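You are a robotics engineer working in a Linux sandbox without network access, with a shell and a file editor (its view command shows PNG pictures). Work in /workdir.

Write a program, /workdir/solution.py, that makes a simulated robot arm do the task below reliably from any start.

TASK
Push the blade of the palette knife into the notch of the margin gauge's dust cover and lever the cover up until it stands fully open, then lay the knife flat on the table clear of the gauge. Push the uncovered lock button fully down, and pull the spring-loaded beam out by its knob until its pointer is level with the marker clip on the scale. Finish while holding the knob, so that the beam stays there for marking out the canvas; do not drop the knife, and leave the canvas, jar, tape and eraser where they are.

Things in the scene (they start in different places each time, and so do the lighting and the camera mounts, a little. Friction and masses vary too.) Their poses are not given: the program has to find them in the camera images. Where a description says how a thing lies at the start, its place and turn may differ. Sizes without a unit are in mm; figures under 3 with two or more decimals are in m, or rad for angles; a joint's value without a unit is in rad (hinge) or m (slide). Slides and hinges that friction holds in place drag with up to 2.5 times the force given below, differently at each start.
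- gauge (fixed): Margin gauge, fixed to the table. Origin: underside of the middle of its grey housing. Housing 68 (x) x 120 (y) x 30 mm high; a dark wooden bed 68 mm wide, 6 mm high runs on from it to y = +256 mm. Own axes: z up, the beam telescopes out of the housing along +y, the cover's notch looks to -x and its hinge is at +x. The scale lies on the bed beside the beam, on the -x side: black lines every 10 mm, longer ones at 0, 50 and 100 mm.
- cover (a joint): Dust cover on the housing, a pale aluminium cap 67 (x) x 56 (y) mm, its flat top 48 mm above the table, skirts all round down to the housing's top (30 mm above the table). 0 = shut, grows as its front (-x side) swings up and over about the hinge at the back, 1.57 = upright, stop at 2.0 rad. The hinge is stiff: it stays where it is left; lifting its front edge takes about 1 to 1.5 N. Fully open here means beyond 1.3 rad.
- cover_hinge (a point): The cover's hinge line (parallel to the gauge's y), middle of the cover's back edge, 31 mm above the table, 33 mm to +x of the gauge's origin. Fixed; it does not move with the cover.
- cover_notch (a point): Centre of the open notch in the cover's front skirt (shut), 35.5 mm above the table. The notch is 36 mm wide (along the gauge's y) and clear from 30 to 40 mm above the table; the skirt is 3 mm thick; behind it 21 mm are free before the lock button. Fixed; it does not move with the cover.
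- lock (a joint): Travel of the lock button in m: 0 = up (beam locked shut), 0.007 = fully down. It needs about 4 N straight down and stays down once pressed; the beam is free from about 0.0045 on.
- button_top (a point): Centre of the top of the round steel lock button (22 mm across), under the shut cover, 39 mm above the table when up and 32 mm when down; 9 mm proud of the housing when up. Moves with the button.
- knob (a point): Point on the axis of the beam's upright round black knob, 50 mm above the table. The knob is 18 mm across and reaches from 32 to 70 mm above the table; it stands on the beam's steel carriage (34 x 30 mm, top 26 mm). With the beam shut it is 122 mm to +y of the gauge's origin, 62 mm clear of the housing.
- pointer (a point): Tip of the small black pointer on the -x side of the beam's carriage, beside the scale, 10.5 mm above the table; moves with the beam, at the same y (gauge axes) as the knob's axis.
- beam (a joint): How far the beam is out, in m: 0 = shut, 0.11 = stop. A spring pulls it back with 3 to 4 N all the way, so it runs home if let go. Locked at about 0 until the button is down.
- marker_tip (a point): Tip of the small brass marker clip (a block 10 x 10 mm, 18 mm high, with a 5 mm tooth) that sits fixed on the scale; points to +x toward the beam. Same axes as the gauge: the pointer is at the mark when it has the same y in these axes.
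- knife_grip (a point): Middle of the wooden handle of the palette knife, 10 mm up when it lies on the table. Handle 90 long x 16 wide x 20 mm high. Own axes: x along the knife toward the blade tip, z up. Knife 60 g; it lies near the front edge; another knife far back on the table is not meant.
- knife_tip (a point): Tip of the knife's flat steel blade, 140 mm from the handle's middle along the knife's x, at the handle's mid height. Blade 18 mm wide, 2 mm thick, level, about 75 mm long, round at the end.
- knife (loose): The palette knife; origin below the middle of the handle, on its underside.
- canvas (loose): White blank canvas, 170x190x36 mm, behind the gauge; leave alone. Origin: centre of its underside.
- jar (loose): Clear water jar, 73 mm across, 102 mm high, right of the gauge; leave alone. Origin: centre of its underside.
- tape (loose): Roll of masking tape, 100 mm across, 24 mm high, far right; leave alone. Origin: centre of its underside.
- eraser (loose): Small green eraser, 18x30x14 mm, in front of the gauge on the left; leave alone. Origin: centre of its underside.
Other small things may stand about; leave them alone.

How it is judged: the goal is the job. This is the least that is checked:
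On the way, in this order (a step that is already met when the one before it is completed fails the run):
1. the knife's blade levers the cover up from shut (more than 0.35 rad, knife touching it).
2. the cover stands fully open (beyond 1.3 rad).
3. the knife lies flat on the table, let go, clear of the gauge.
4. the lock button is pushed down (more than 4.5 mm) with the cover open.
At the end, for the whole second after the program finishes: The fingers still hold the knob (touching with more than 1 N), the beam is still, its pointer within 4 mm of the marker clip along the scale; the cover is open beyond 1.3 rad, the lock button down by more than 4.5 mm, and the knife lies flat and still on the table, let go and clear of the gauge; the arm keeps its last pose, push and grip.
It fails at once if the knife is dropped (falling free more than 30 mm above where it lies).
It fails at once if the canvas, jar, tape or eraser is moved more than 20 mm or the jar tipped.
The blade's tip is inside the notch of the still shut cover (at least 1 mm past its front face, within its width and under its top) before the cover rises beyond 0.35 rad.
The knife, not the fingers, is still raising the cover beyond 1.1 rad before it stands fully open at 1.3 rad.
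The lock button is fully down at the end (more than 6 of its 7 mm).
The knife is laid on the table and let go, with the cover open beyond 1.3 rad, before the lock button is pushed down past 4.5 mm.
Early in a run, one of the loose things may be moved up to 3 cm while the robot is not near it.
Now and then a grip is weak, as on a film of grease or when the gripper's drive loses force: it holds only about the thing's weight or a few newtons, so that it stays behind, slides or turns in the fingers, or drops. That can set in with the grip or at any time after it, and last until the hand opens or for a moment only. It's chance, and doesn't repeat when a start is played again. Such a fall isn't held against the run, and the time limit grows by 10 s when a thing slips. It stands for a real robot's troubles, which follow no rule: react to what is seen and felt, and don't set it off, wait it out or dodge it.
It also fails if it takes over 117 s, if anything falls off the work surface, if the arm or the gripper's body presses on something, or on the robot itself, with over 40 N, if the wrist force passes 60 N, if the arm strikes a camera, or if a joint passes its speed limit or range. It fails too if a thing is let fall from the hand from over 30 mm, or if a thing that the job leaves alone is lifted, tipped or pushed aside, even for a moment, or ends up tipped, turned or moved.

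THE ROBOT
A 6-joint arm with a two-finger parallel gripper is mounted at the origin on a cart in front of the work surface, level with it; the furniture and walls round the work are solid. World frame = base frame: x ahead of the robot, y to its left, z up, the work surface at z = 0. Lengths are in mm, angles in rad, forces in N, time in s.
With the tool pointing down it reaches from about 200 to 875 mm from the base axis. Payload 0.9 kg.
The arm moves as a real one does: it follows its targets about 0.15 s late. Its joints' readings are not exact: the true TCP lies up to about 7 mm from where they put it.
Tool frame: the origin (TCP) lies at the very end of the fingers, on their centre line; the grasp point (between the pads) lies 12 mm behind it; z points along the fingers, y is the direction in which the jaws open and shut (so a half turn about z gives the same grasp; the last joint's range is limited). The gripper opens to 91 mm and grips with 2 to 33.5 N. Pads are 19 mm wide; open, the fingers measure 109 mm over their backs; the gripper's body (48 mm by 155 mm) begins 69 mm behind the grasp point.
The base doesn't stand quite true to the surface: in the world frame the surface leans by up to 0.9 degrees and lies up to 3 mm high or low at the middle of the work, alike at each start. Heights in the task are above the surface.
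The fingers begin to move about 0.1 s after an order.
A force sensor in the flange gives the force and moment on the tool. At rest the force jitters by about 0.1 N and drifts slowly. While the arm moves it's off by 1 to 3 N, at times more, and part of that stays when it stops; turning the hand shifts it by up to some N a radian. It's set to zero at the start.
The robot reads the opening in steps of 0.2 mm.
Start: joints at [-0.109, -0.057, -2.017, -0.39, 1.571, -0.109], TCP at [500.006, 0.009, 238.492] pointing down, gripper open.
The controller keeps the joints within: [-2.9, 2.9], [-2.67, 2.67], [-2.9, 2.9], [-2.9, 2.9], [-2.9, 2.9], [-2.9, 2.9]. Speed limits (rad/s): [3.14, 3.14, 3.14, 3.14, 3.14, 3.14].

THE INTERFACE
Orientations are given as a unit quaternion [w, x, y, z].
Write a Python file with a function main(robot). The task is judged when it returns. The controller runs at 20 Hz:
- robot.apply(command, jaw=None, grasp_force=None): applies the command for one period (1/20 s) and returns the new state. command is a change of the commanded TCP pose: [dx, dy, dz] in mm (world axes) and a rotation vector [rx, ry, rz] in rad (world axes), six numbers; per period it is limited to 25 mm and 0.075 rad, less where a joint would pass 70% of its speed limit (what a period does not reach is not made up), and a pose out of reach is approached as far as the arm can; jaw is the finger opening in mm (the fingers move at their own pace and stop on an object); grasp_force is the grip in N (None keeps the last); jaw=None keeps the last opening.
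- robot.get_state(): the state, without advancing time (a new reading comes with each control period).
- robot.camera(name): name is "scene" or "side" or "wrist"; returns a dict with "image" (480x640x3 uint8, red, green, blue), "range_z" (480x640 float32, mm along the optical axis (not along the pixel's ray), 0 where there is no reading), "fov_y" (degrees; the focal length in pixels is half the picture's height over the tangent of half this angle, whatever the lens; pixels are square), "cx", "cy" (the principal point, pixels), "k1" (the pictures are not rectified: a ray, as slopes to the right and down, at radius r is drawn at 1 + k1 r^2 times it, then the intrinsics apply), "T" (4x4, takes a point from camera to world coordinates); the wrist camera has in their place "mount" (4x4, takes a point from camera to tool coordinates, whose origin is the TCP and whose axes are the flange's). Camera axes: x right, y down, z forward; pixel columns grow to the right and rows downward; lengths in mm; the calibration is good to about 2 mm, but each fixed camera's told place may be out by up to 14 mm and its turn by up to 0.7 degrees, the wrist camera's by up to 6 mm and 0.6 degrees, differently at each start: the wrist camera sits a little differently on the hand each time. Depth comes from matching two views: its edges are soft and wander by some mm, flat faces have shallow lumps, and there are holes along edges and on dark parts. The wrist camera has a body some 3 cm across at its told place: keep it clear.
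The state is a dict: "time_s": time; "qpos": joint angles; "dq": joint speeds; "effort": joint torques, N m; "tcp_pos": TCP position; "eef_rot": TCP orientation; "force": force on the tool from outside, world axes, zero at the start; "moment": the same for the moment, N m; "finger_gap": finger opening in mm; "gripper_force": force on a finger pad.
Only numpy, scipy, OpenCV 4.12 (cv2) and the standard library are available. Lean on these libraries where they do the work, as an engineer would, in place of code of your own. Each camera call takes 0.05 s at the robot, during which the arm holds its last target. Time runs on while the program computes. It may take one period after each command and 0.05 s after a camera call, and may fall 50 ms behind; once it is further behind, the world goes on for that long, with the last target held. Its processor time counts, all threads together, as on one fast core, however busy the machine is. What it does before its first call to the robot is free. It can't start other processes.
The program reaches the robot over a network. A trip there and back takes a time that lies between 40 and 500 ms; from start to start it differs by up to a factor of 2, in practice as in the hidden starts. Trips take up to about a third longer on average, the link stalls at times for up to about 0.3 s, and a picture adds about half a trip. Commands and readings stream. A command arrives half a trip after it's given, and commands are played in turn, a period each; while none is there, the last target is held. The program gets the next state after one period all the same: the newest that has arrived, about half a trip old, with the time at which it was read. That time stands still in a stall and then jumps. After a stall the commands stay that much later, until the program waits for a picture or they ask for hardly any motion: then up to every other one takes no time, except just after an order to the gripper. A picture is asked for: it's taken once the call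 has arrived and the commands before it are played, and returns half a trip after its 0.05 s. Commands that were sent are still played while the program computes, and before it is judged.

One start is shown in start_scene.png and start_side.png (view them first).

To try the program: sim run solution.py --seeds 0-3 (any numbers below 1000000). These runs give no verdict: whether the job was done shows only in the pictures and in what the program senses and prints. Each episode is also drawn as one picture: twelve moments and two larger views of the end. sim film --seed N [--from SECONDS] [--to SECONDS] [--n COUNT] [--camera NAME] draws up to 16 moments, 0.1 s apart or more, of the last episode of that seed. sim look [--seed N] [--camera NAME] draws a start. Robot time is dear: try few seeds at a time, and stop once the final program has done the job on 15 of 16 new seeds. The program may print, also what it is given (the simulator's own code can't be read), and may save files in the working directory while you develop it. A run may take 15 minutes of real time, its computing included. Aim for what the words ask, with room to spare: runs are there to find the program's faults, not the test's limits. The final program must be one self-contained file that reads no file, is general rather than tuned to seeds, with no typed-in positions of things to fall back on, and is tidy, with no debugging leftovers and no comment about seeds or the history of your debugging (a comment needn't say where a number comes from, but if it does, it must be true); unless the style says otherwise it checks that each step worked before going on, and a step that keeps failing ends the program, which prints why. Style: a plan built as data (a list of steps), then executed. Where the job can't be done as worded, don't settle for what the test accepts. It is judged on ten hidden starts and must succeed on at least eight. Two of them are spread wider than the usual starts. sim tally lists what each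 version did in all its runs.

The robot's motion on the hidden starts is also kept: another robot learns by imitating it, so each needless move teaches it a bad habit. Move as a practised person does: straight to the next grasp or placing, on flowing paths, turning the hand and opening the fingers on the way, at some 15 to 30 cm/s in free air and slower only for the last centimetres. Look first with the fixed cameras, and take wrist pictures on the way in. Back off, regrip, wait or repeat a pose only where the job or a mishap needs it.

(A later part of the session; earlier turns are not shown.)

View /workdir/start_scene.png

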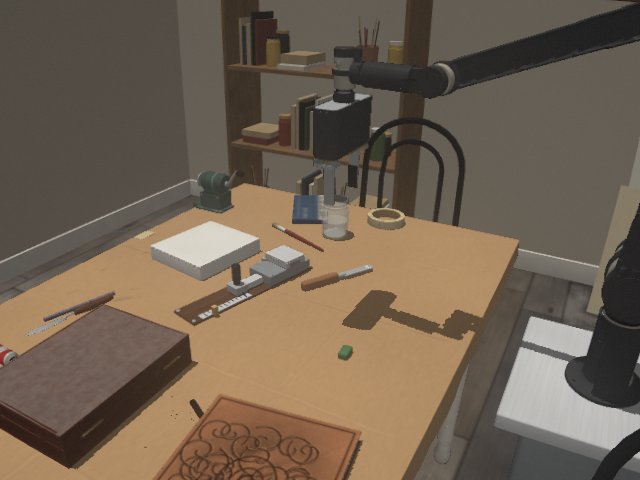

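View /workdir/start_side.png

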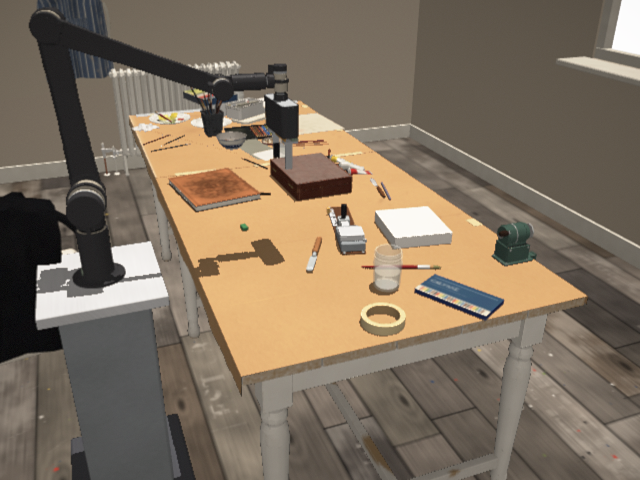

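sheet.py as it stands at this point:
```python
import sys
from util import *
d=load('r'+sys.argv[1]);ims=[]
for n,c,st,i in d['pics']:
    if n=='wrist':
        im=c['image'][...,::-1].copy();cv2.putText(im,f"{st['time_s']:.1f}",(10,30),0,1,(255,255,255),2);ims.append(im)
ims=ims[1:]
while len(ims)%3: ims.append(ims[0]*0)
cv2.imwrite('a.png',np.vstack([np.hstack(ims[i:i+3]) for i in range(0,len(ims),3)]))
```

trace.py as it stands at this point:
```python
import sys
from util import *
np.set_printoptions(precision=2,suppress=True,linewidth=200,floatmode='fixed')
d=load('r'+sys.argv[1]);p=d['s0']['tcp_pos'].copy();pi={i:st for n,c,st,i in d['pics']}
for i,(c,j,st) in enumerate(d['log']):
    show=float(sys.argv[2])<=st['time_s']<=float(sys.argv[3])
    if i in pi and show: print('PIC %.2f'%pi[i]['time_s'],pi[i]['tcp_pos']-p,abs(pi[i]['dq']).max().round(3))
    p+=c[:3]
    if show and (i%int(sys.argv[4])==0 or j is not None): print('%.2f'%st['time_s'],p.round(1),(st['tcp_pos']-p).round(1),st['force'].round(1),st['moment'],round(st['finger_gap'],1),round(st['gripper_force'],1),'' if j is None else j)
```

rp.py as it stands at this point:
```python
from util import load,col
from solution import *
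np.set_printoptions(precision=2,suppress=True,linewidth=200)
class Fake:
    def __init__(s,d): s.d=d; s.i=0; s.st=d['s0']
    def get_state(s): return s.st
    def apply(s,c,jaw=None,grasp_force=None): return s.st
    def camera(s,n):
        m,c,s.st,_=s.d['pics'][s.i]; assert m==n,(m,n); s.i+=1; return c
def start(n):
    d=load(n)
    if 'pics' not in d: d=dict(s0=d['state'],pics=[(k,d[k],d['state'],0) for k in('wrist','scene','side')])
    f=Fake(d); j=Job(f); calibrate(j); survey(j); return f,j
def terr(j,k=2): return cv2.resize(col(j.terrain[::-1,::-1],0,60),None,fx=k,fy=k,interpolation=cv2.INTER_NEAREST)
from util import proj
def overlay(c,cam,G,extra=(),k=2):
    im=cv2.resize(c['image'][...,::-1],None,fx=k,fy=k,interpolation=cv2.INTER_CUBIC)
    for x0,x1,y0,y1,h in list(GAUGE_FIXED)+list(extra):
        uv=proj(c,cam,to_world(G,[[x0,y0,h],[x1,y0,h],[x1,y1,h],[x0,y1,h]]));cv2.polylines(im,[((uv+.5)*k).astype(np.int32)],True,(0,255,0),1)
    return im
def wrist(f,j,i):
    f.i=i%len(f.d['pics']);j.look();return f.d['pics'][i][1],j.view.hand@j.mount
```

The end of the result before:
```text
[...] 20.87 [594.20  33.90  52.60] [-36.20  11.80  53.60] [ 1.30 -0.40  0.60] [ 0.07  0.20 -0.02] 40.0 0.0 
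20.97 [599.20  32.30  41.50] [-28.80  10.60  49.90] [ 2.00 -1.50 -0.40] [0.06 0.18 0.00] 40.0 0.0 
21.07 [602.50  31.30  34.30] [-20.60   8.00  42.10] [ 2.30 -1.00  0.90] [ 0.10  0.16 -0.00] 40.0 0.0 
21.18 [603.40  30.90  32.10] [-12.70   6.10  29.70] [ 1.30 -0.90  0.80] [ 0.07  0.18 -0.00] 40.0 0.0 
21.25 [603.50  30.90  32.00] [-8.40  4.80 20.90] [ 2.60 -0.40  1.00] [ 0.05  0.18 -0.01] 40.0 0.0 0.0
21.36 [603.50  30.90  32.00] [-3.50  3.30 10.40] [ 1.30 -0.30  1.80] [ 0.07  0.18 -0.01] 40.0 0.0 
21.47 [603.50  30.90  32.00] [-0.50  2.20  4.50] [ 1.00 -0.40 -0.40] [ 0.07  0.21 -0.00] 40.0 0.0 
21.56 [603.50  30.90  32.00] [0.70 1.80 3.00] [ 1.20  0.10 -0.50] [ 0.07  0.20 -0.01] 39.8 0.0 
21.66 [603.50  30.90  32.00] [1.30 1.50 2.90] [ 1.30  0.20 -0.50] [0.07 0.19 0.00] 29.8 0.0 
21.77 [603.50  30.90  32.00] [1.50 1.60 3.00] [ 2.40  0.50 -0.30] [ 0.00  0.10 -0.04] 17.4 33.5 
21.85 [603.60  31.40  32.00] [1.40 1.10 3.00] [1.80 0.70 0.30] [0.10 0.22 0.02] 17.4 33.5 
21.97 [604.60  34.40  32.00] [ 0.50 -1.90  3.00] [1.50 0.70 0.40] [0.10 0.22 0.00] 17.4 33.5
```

```bash
cd /workdir; python3 sheet.py 11; cp a.png b.png; python3 sheet.py 3; python3 trace.py 11 8.7 15.5 2
```

View /workdir/b.png

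View /workdir/a.png

View /workdir/pics/film_24_8.png

```text
PIC 8.78 [1.76 0.80 3.24] 0.022
8.96 [414.60   3.60 109.80] [1.60 0.90 3.60] [-2.70  0.30 -1.30] [0.11 0.41 0.01] 15.7 33.5 
9.06 [415.30   3.40 102.60] [ 0.90  1.00 10.70] [-2.50  0.10 -1.10] [ 0.10  0.40 -0.00] 15.7 33.5 
9.17 [416.70   3.00  85.40] [-0.50  1.50 27.80] [-2.50 -0.10 -1.00] [ 0.12  0.41 -0.00] 15.7 33.5 
9.25 [418.40   2.50  65.50] [-2.20  2.10 47.70] [-2.60 -0.20 -1.10] [ 0.11  0.41 -0.01] 15.7 33.5 
9.36 [420.00   2.00  47.10] [-3.90  2.70 65.50] [-2.40  0.20 -1.00] [0.10 0.39 0.00] 15.7 33.5 
9.47 [421.70   1.40  34.90] [-5.40  3.50 71.70] [-2.10  0.40 -2.00] [0.10 0.39 0.01] 15.7 33.5 
9.55 [423.80   0.60  28.80] [-6.50  4.00 67.70] [-2.00 -0.30 -1.00] [0.11 0.38 0.01] 15.7 33.5 
9.65 [427.20  -0.50  26.70] [-8.30  4.60 52.40] [-0.90  0.80 -1.10] [0.11 0.39 0.01] 15.7 33.5 
9.76 [431.50  -1.80  26.60] [-10.80   5.30  32.40] [-2.30  1.30 -1.40] [0.11 0.42 0.00] 15.7 33.5 
9.85 [435.80  -3.10  26.50] [-13.90   6.10  18.50] [-2.90 -0.30 -0.10] [0.12 0.43 0.00] 15.7 33.5 
9.96 [440.10  -4.40  26.50] [-15.80   7.10   8.50] [-3.00  0.70 -0.90] [0.12 0.44 0.01] 15.7 33.5 
10.06 [444.40  -5.70  26.50] [-16.50   7.40   4.60] [-2.20  0.50 -0.70] [0.13 0.44 0.01] 15.7 33.5 
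10.16 [447.70  -6.70  26.50] [-16.20   7.20   3.40] [-2.10  0.60  0.10] [ 0.13  0.38 -0.00] 15.7 33.5 
10.25 [448.90  -7.10  26.50] [-14.00   6.30   2.50] [-2.00  0.40 -0.70] [0.13 0.40 0.00] 15.7 33.5 
10.36 [449.00  -7.10  26.70] [-13.00   6.20   0.90] [-14.00   3.40   1.00] [ 0.28  1.76 -0.33] 15.7 33.5 
10.47 [449.00  -7.10  28.40] [-12.60   6.40  -2.80] [-24.00   7.20   1.60] [ 0.75  2.97 -0.19] 15.7 33.5 
10.56 [449.00  -7.10  28.40] [-12.40   6.50  -4.30] [-30.70   7.00   3.70] [ 0.87  3.67 -0.22] 15.7 33.5 
10.66 [449.00  -7.10  28.40] [-11.90   6.40  -5.20] [-33.90   7.80   4.60] [ 0.97  4.07 -0.30] 15.7 33.5 
10.77 [449.00  -7.10  28.40] [-11.70   6.50  -5.40] [-32.90   7.60   3.10] [ 0.98  4.03 -0.31] 15.7 33.5 
10.85 [448.00  -6.80  28.40] [-10.60   6.20  -5.10] [-36.90   8.10   2.90] [ 1.09  4.65 -0.39] 15.7 33.5 
10.97 [442.20  -5.00  28.60] [-4.70  4.50 -4.80] [-36.20   8.10   2.90] [ 1.11  4.71 -0.42] 15.7 33.5 
11.06 [431.10  -1.60  30.90] [ 6.30  1.10 -7.10] [-36.30   7.80   2.50] [ 1.11  4.71 -0.41] 15.7 33.5 
11.17 [421.10   1.40  39.40] [ 16.30  -2.00 -15.60] [-35.90   7.80   2.40] [ 1.11  4.67 -0.40] 15.7 33.5 
11.26 [417.00   2.70  55.00] [ 20.40  -3.30 -31.00] [-31.60   6.40   1.40] [ 1.02  4.24 -0.35] 15.7 33.5 
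11.37 [416.50   2.90  72.80] [ 20.60  -3.40 -46.80] [-12.80   3.20  -4.40] [ 0.69  2.52 -0.05] 15.7 33.5 
11.46 [416.50   2.90  85.60] [ 19.50  -3.50 -53.70] [-1.90  0.80 -2.00] [0.13 0.39 0.01] 15.7 33.5 
11.57 [416.50   2.90  91.00] [ 11.20  -2.00 -51.70] [-2.60  1.30 -2.30] [0.14 0.43 0.03] 15.7 33.5 
11.66 [416.50   2.90  91.80] [  4.50  -0.40 -41.20] [-2.60  0.20 -2.50] [0.12 0.44 0.00] 15.7 33.5 
11.76 [416.50   2.90  91.80] [  2.50   0.20 -24.70] [-0.20  0.90 -0.70] [0.12 0.41 0.02] 15.7 33.5 
PIC 12.26 [1.47 0.81 2.64] 0.007
12.45 [414.00   2.90  91.20] [4.00 1.10 3.30] [-1.90  0.40 -0.90] [ 0.12  0.41 -0.00] 15.7 33.5 
12.55 [401.40   2.90  88.10] [16.60  1.10  6.50] [-1.90  0.50 -1.00] [0.12 0.41 0.00] 15.7 33.5 
12.66 [381.30   2.90  80.40] [36.70  1.20 14.30] [-2.00  0.60 -1.40] [0.12 0.40 0.01] 15.7 33.5 
12.76 [368.90   2.90  64.80] [48.90  1.20 29.80] [-1.70  0.30 -1.50] [0.11 0.39 0.01] 15.7 33.5 
12.86 [366.50   2.90  44.50] [48.90  1.20 50.30] [-1.40  0.90 -0.90] [0.11 0.34 0.01] 15.7 33.5 
12.95 [366.50   2.90  26.80] [40.10  1.50 65.80] [-1.50 -0.10 -1.20] [0.12 0.35 0.01] 15.7 33.5 
13.06 [366.50   2.90  15.50] [22.90  1.70 69.90] [-3.40  0.80 -0.60] [ 0.10  0.40 -0.00] 15.7 33.5 
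13.15 [366.50   2.90   9.90] [10.60  2.30 63.40] [-3.20 -0.20 -0.00] [ 0.11  0.43 -0.01] 15.7 33.5 
13.22 [366.50   2.90   7.10] [ 6.20  2.20 53.20] [-3.10  0.10 -0.20] [0.12 0.36 0.00] 15.7 33.5 
13.36 [366.50   2.90   6.30] [ 3.40  1.70 30.00] [-1.60  1.20 -1.80] [0.13 0.43 0.01] 15.7 33.5 
13.44 [366.50   2.90   6.30] [ 2.80  1.70 18.70] [-1.50  0.60 -2.00] [ 0.12  0.44 -0.00] 15.7 33.5 
13.54 [366.50   2.90   6.30] [ 2.60  1.70 10.30] [-2.70  0.40 -1.00] [0.12 0.43 0.01] 15.7 33.5 40.0
13.63 [366.50   2.90   6.30] [2.90 1.60 6.50] [-2.90 -0.40 -1.30] [ 0.12  0.41 -0.01] 15.7 33.5 
13.74 [366.50   2.90   6.30] [3.10 1.50 4.60] [-2.10 -0.20 -1.60] [ 0.11  0.42 -0.00] 15.7 33.5 
13.84 [366.50   2.90   6.30] [3.00 1.50 4.00] [-2.60  0.40 -1.60] [ 0.12  0.40 -0.00] 15.7 33.5 
PIC 14.33 [2.83 1.45 3.68] 0.001
14.52 [366.50   2.90   7.40] [2.80 1.40 2.60] [-2.40  0.60 -0.70] [0.10 0.33 0.00] 40.0 0.0 
14.61 [366.50   2.90  13.60] [ 2.80  1.40 -3.60] [-2.60  0.80 -0.50] [0.10 0.32 0.01] 40.0 0.0 
14.70 [366.50   2.90  27.40] [  2.80   1.40 -17.40] [-2.30  0.70 -0.40] [0.09 0.33 0.01] 40.0 0.0 
14.82 [366.50   2.90  46.30] [  2.80   1.40 -36.40] [-2.30  0.50 -0.20] [0.10 0.34 0.02] 40.0 0.0 
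14.92 [366.50   2.90  66.30] [  2.90   1.50 -56.10] [-1.90  0.90 -0.30] [0.11 0.35 0.01] 40.0 0.0 
15.03 [366.50   2.90  86.30] [  2.90   1.50 -70.40] [-2.10  0.60 -1.10] [ 0.09  0.34 -0.00] 40.0 0.0 
15.12 [366.50   2.90 105.20] [  3.00   1.50 -79.50] [-1.90  0.40 -0.70] [ 0.11  0.37 -0.01] 40.0 0.0 
15.22 [366.50   2.90 119.00] [  3.40   1.50 -75.30] [-3.50  0.80 -0.60] [0.09 0.31 0.01] 40.0 0.0 
15.30 [366.50   2.90 125.20] [  3.60   1.50 -67.90] [-2.60  0.50 -0.70] [ 0.10  0.35 -0.01] 40.0 0.0 
15.40 [366.50   2.90 126.30] [  3.70   1.50 -49.80] [-3.20  0.20 -0.90] [0.09 0.33 0.01] 40.0 0.0
```

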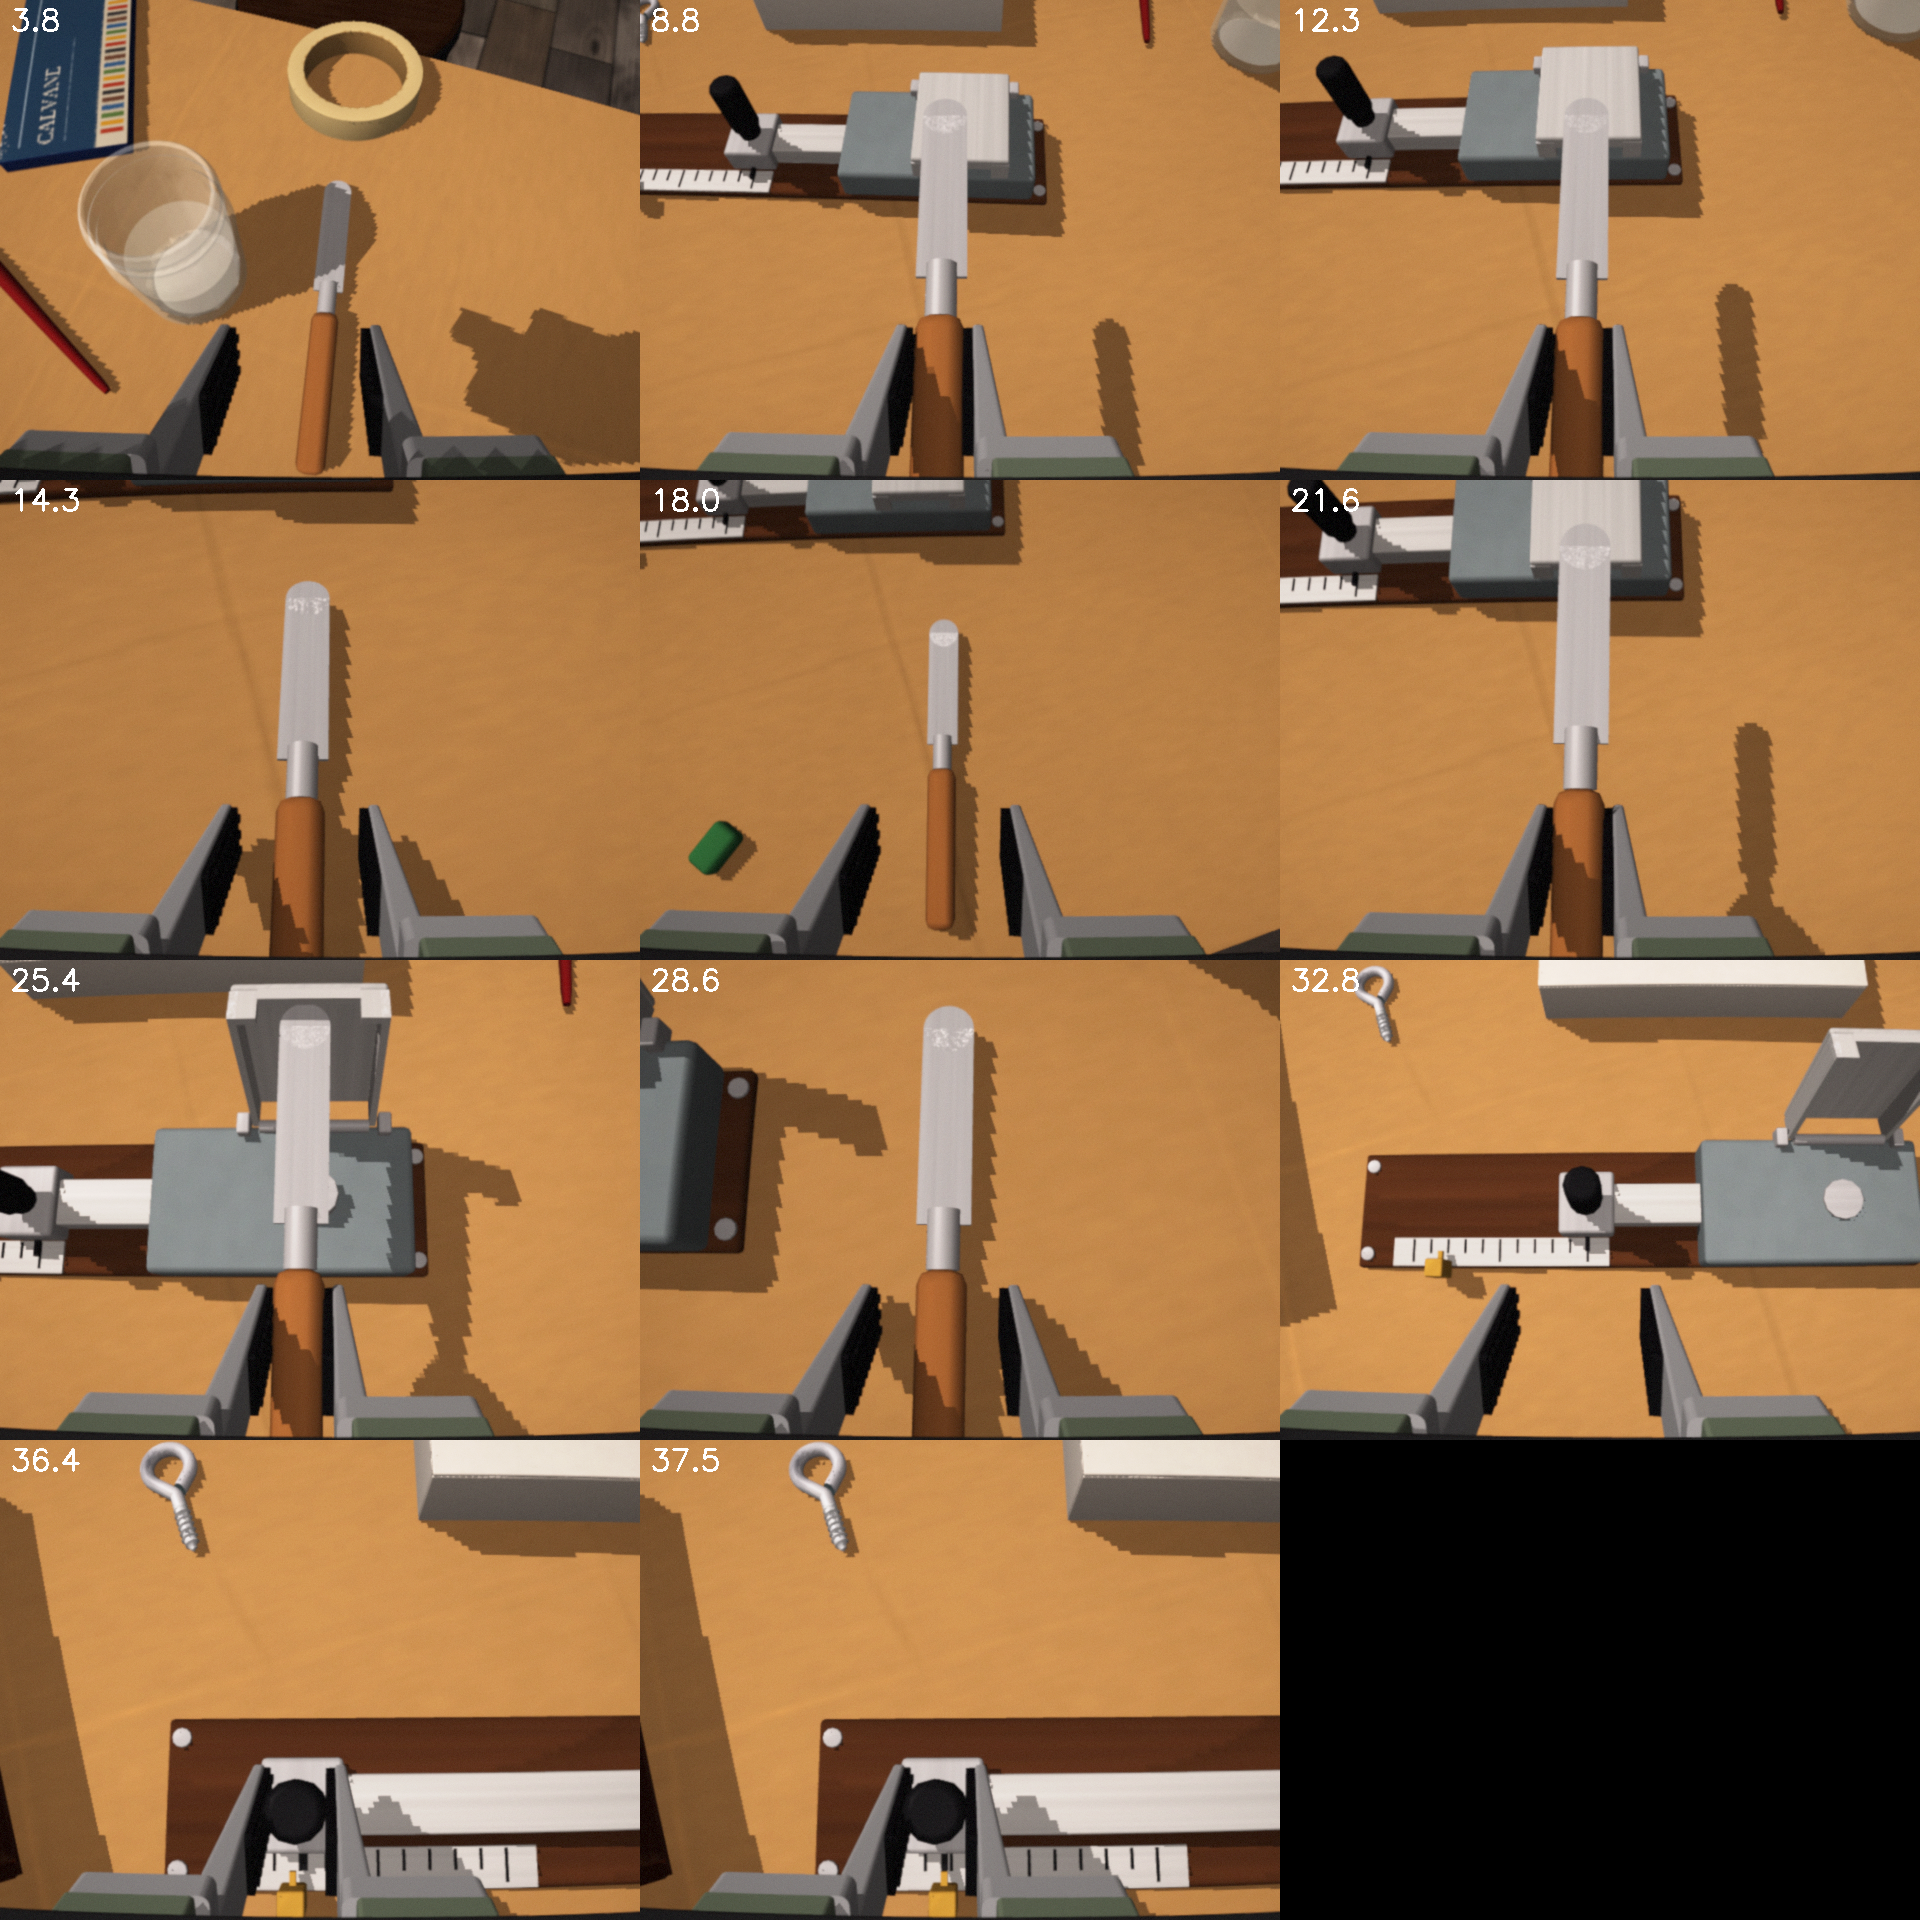

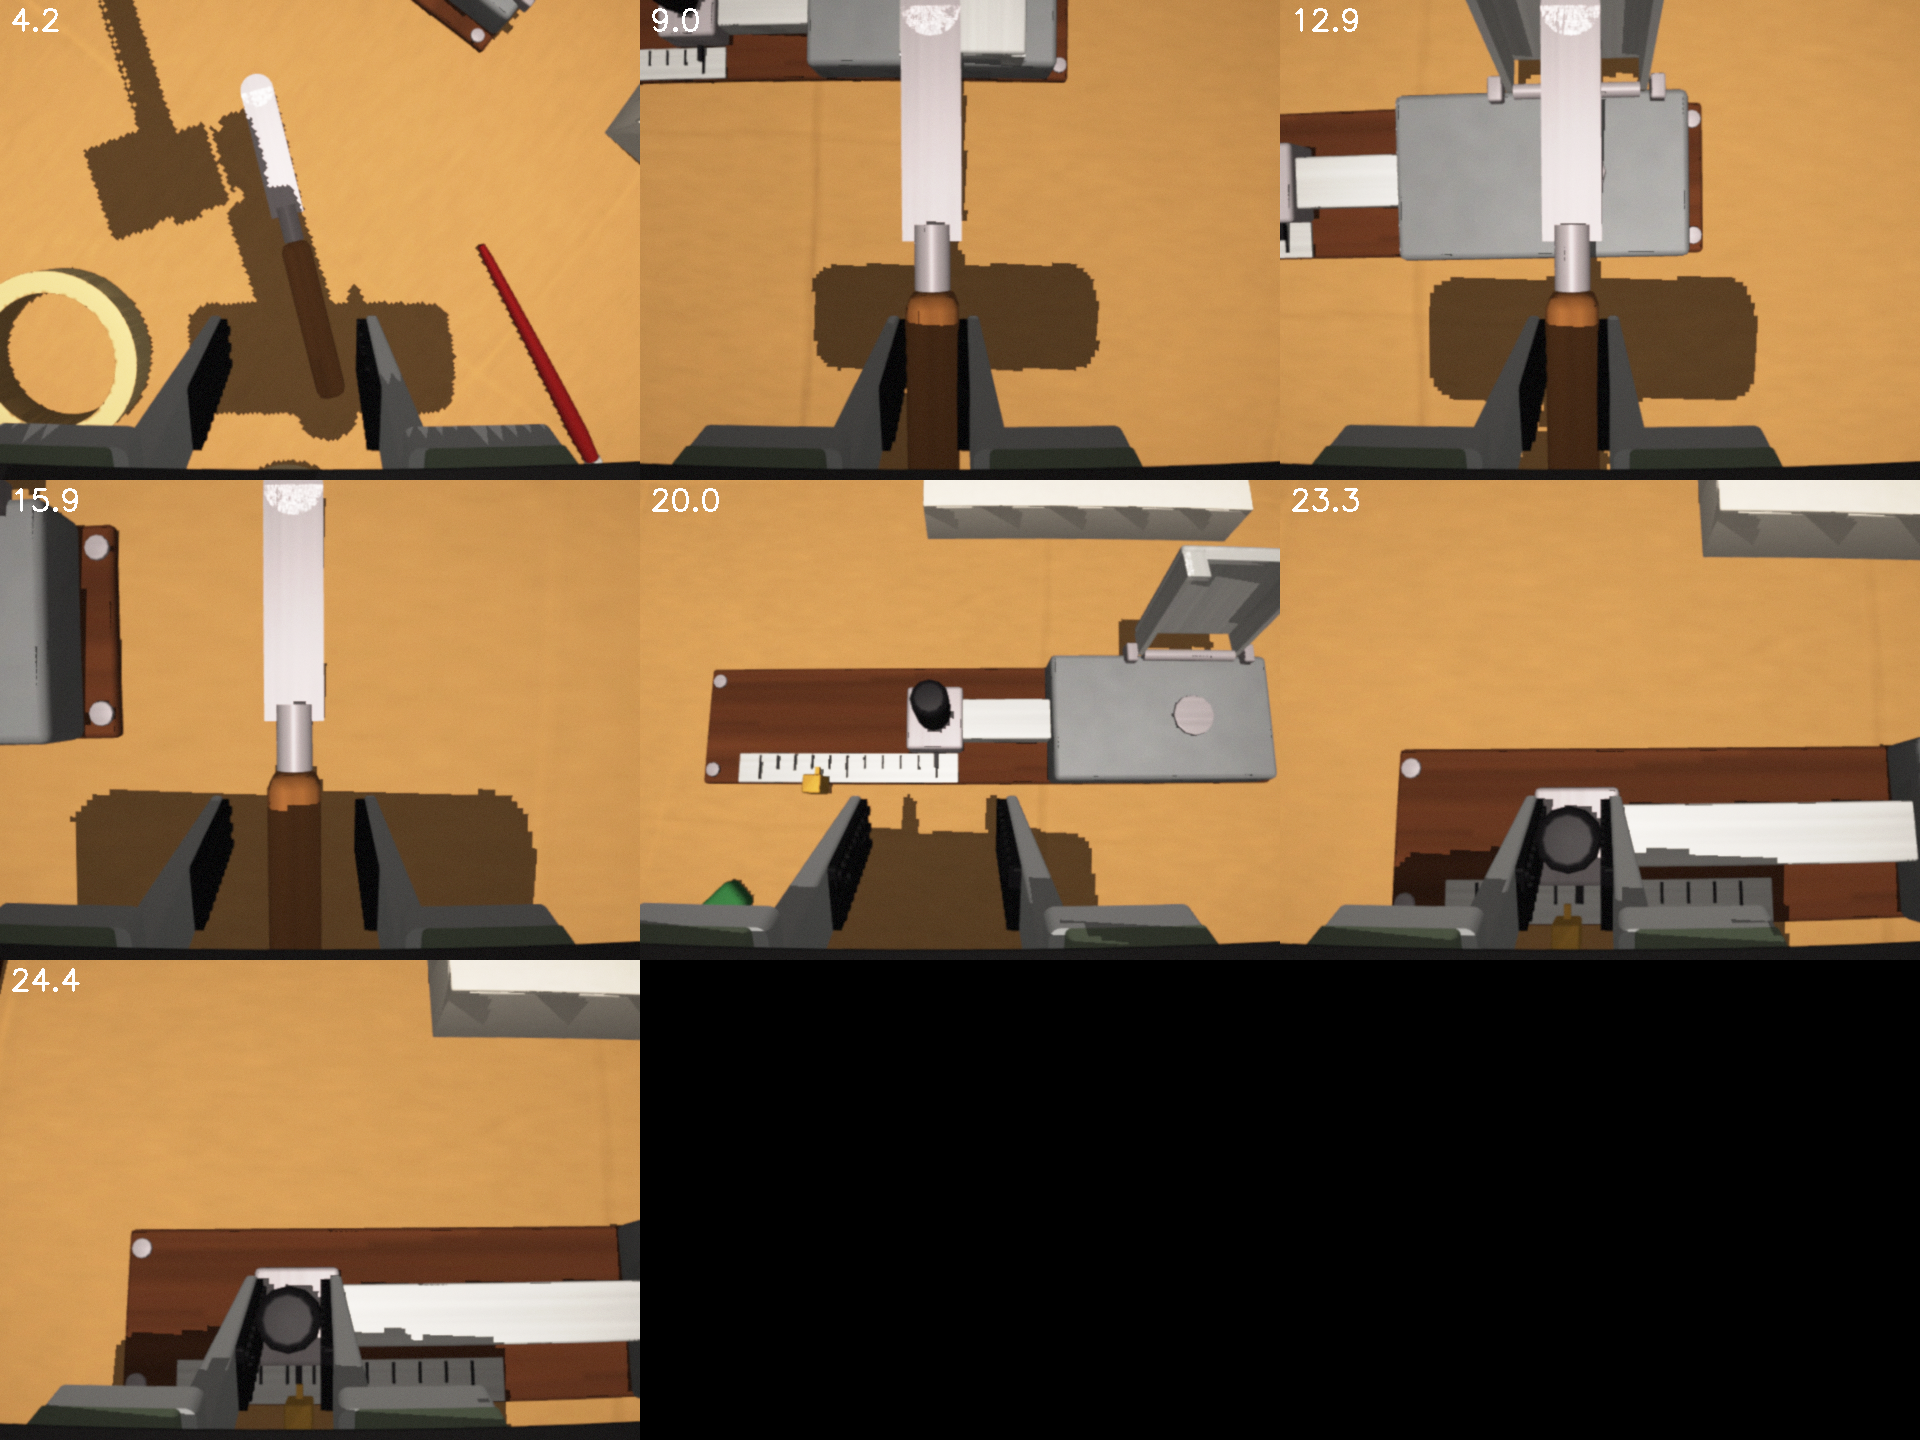

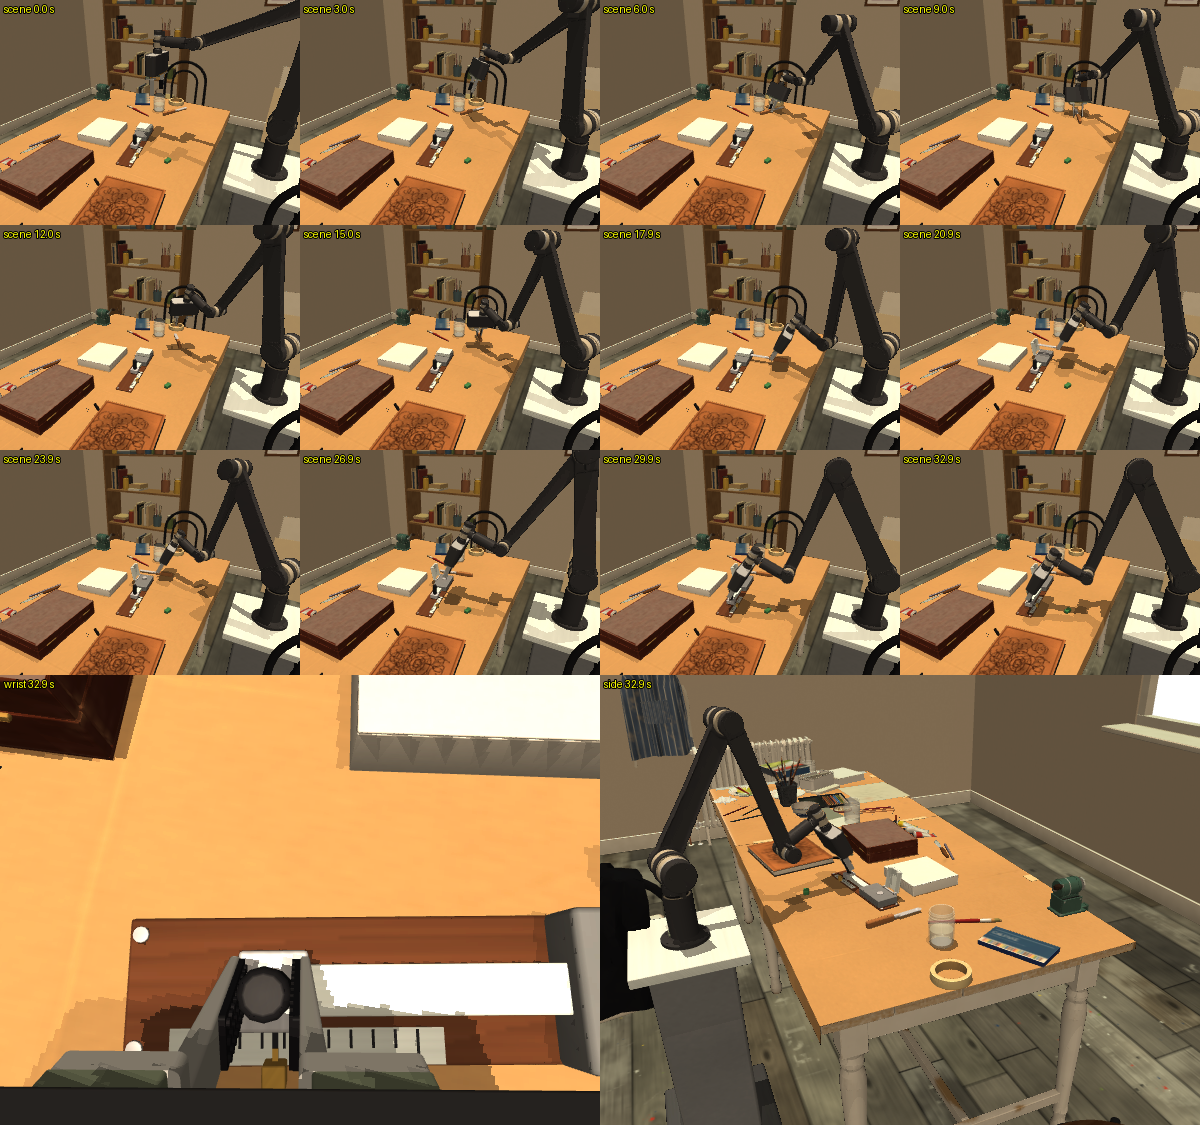

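```bash
cd /workdir; cat > t3.py <<'E'
from rp import *
# kinematics fit
S=[st for n in(0,3,8,11) for c,j,st in load(f'r{n}')['log'][::10]]
A=[];B=[]
for st in S:
    q=st['qpos'];r=np.array([np.cos(q[0]),np.sin(q[0]),0]);n=np.array([-r[1],r[0],0]);z=np.array([0,0,1.]);h=Arm(Fake({'s0':st})).hand
    A.append((r,n,z,h,q));B.append(st['tcp_pos'])
for sg in(1,-1):
    M=np.vstack([np.c_[z,r,n,r*np.sin(q[1])+z*np.cos(q[1]),r*np.sin(q[1])-z*np.cos(q[1]),r*np.sin(q[1]+sg*q[2])+z*np.cos(q[1]+sg*q[2]),r*np.sin(q[1]+sg*q[2])-z*np.cos(q[1]+sg*q[2]),np.cross(n,h[:3,2])/np.linalg.norm(np.cross(n,h[:3,2])),h[:3,2]] for r,n,z,h,q in A])
    x=np.linalg.lstsq(M,np.hstack(B),rcond=None)[0];print(x,np.abs(M@x-np.hstack(B)).max())
f,j=start('r11')
for i,p in enumerate(f.d['pics']):
    if i>3 and p[0]=='wrist':
        wrist(f,j,i);v=j.view
        try: j.locate_gauge(GAUGE_ANY)
        except StepFailed: print('x',end='')
        print(p[2]['time_s'],v.hand[:3,3],v.plane[:2]*100,v.table_z(np.array([540,-35,0])).round(2),j.gauge[:3,3],np.degrees(heading(j.gauge)).round(2),p[2]['effort'])
f,j=start('r11');a=terr(j);f.i=[i for i,p in enumerate(f.d['pics']) if p[0]=='scene'][1];survey(j);cv2.imwrite('a.png',np.hstack([a,terr(j)]))
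for n in(0,3,8,11):
    f,j=start(f'r{n}');P=f.d['pics'];k=max(i for i,p in enumerate(P) if p[2]['finger_gap']>30)
    wrist(f,j,k);j.locate_gauge(GAUGE_ANY);j.locate_gauge(GAUGE_ANY);m=marker_y(j.view,j.gauge)
    wrist(f,j,k+1);y=to_local(j.gauge,j.arm.pose[:3])[1];print(n,'read short',m-y,'seen short',marker_y(j.view,j.gauge)-y,j.arm.force-P[k][2]['force'])
E
python3 t3.py
```

View /workdir/a.png

```text
[-353.09  103.72   50.62  219.24 -313.56 -202.13 -232.55   46.57  -60.86] 160.1718424454408
[ 207.25    0.     54.5   400.85   -0.    395.53   -0.    154.   -218.76] 7.958078640513122e-13
8.7833 [416.36   4.44 113.58] [-0.46 -1.09] -1.48 [573.1  -29.78  -4.57] -16.96 [ 0.39 -6.29  1.75 -2.52 -0.07 -0.02]
12.2583 [417.94   3.67  94.49] [-0.64 -1.17] -0.16 [573.12 -28.52  -2.03] -17.02 [  0.66 -10.11   1.08  -1.77  -0.21   0.1 ]
14.3333 [369.31   4.32   9.96] [-0.51 -1.16] 0.85 [566.64 -64.31   2.1 ] -15.97 [ 0.21 -7.99 -2.39 -2.02 -0.1   0.07]
18.0083 [338.89   7.33 130.83] [-1.36 -1.06] -5.1 [571.18 -30.9  -12.31] -17.32 [-0.56 -3.77  7.18 -1.69 -0.05  0.02]
21.5583 [415.68   4.86 105.68] [-0.18 -1.38] 0.65 [575.64 -28.71  -0.16] -17.01 [ 0.67 -8.22  6.15 -1.85 -0.1   0.03]
25.4167 [522.71 -24.27  77.15] [-0.57 -1.31] -1.27 [573.74 -27.67  -4.29] -17.35 [-0.77 -8.72  6.37 -1.88 -0.09 -0.03]
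28.55 [ 482.72 -144.36    5.  ] [-0.4  -1.15] -0.23 [574.77 -26.96  -0.92] -16.6 [ 0.71 -9.35  3.11 -2.19  0.09 -0.01]
32.7833 [554.3  101.41 117.45] [-0.31 -1.76] -0.48 [571.37 -31.23  -2.44] -17.35 [ 0.43 -9.19  5.62 -2.38 -0.23  0.06]
36.3667 [635.62 162.33  34.04] [-0.68 -1.52] 0.17 [571.66 -26.91  -0.33] -17.04 [-0.93 -8.19  8.43 -1.13 -0.12  0.02]
37.525 [636.81 166.29  33.97] [-0.69 -1.55] 0.23 [572.49 -25.27  -0.29] -16.86 [-1.05 -8.1   8.6  -1.08 -0.08  0.08]
0 read short 4.204472561613812 seen short 4.725227637666308 [-7.88 -1.74  3.76]
3 read short 1.566774687972071 seen short 3.827364998983512 [-6.   -4.51  6.17]
8 read short 1.560668434884633 seen short 2.5202833974096563 [-12.54  -6.63  12.1 ]
11 read short 1.0208580418819224 seen short 3.9369483124471856 [-12.37  -0.89   9.9 ]
```

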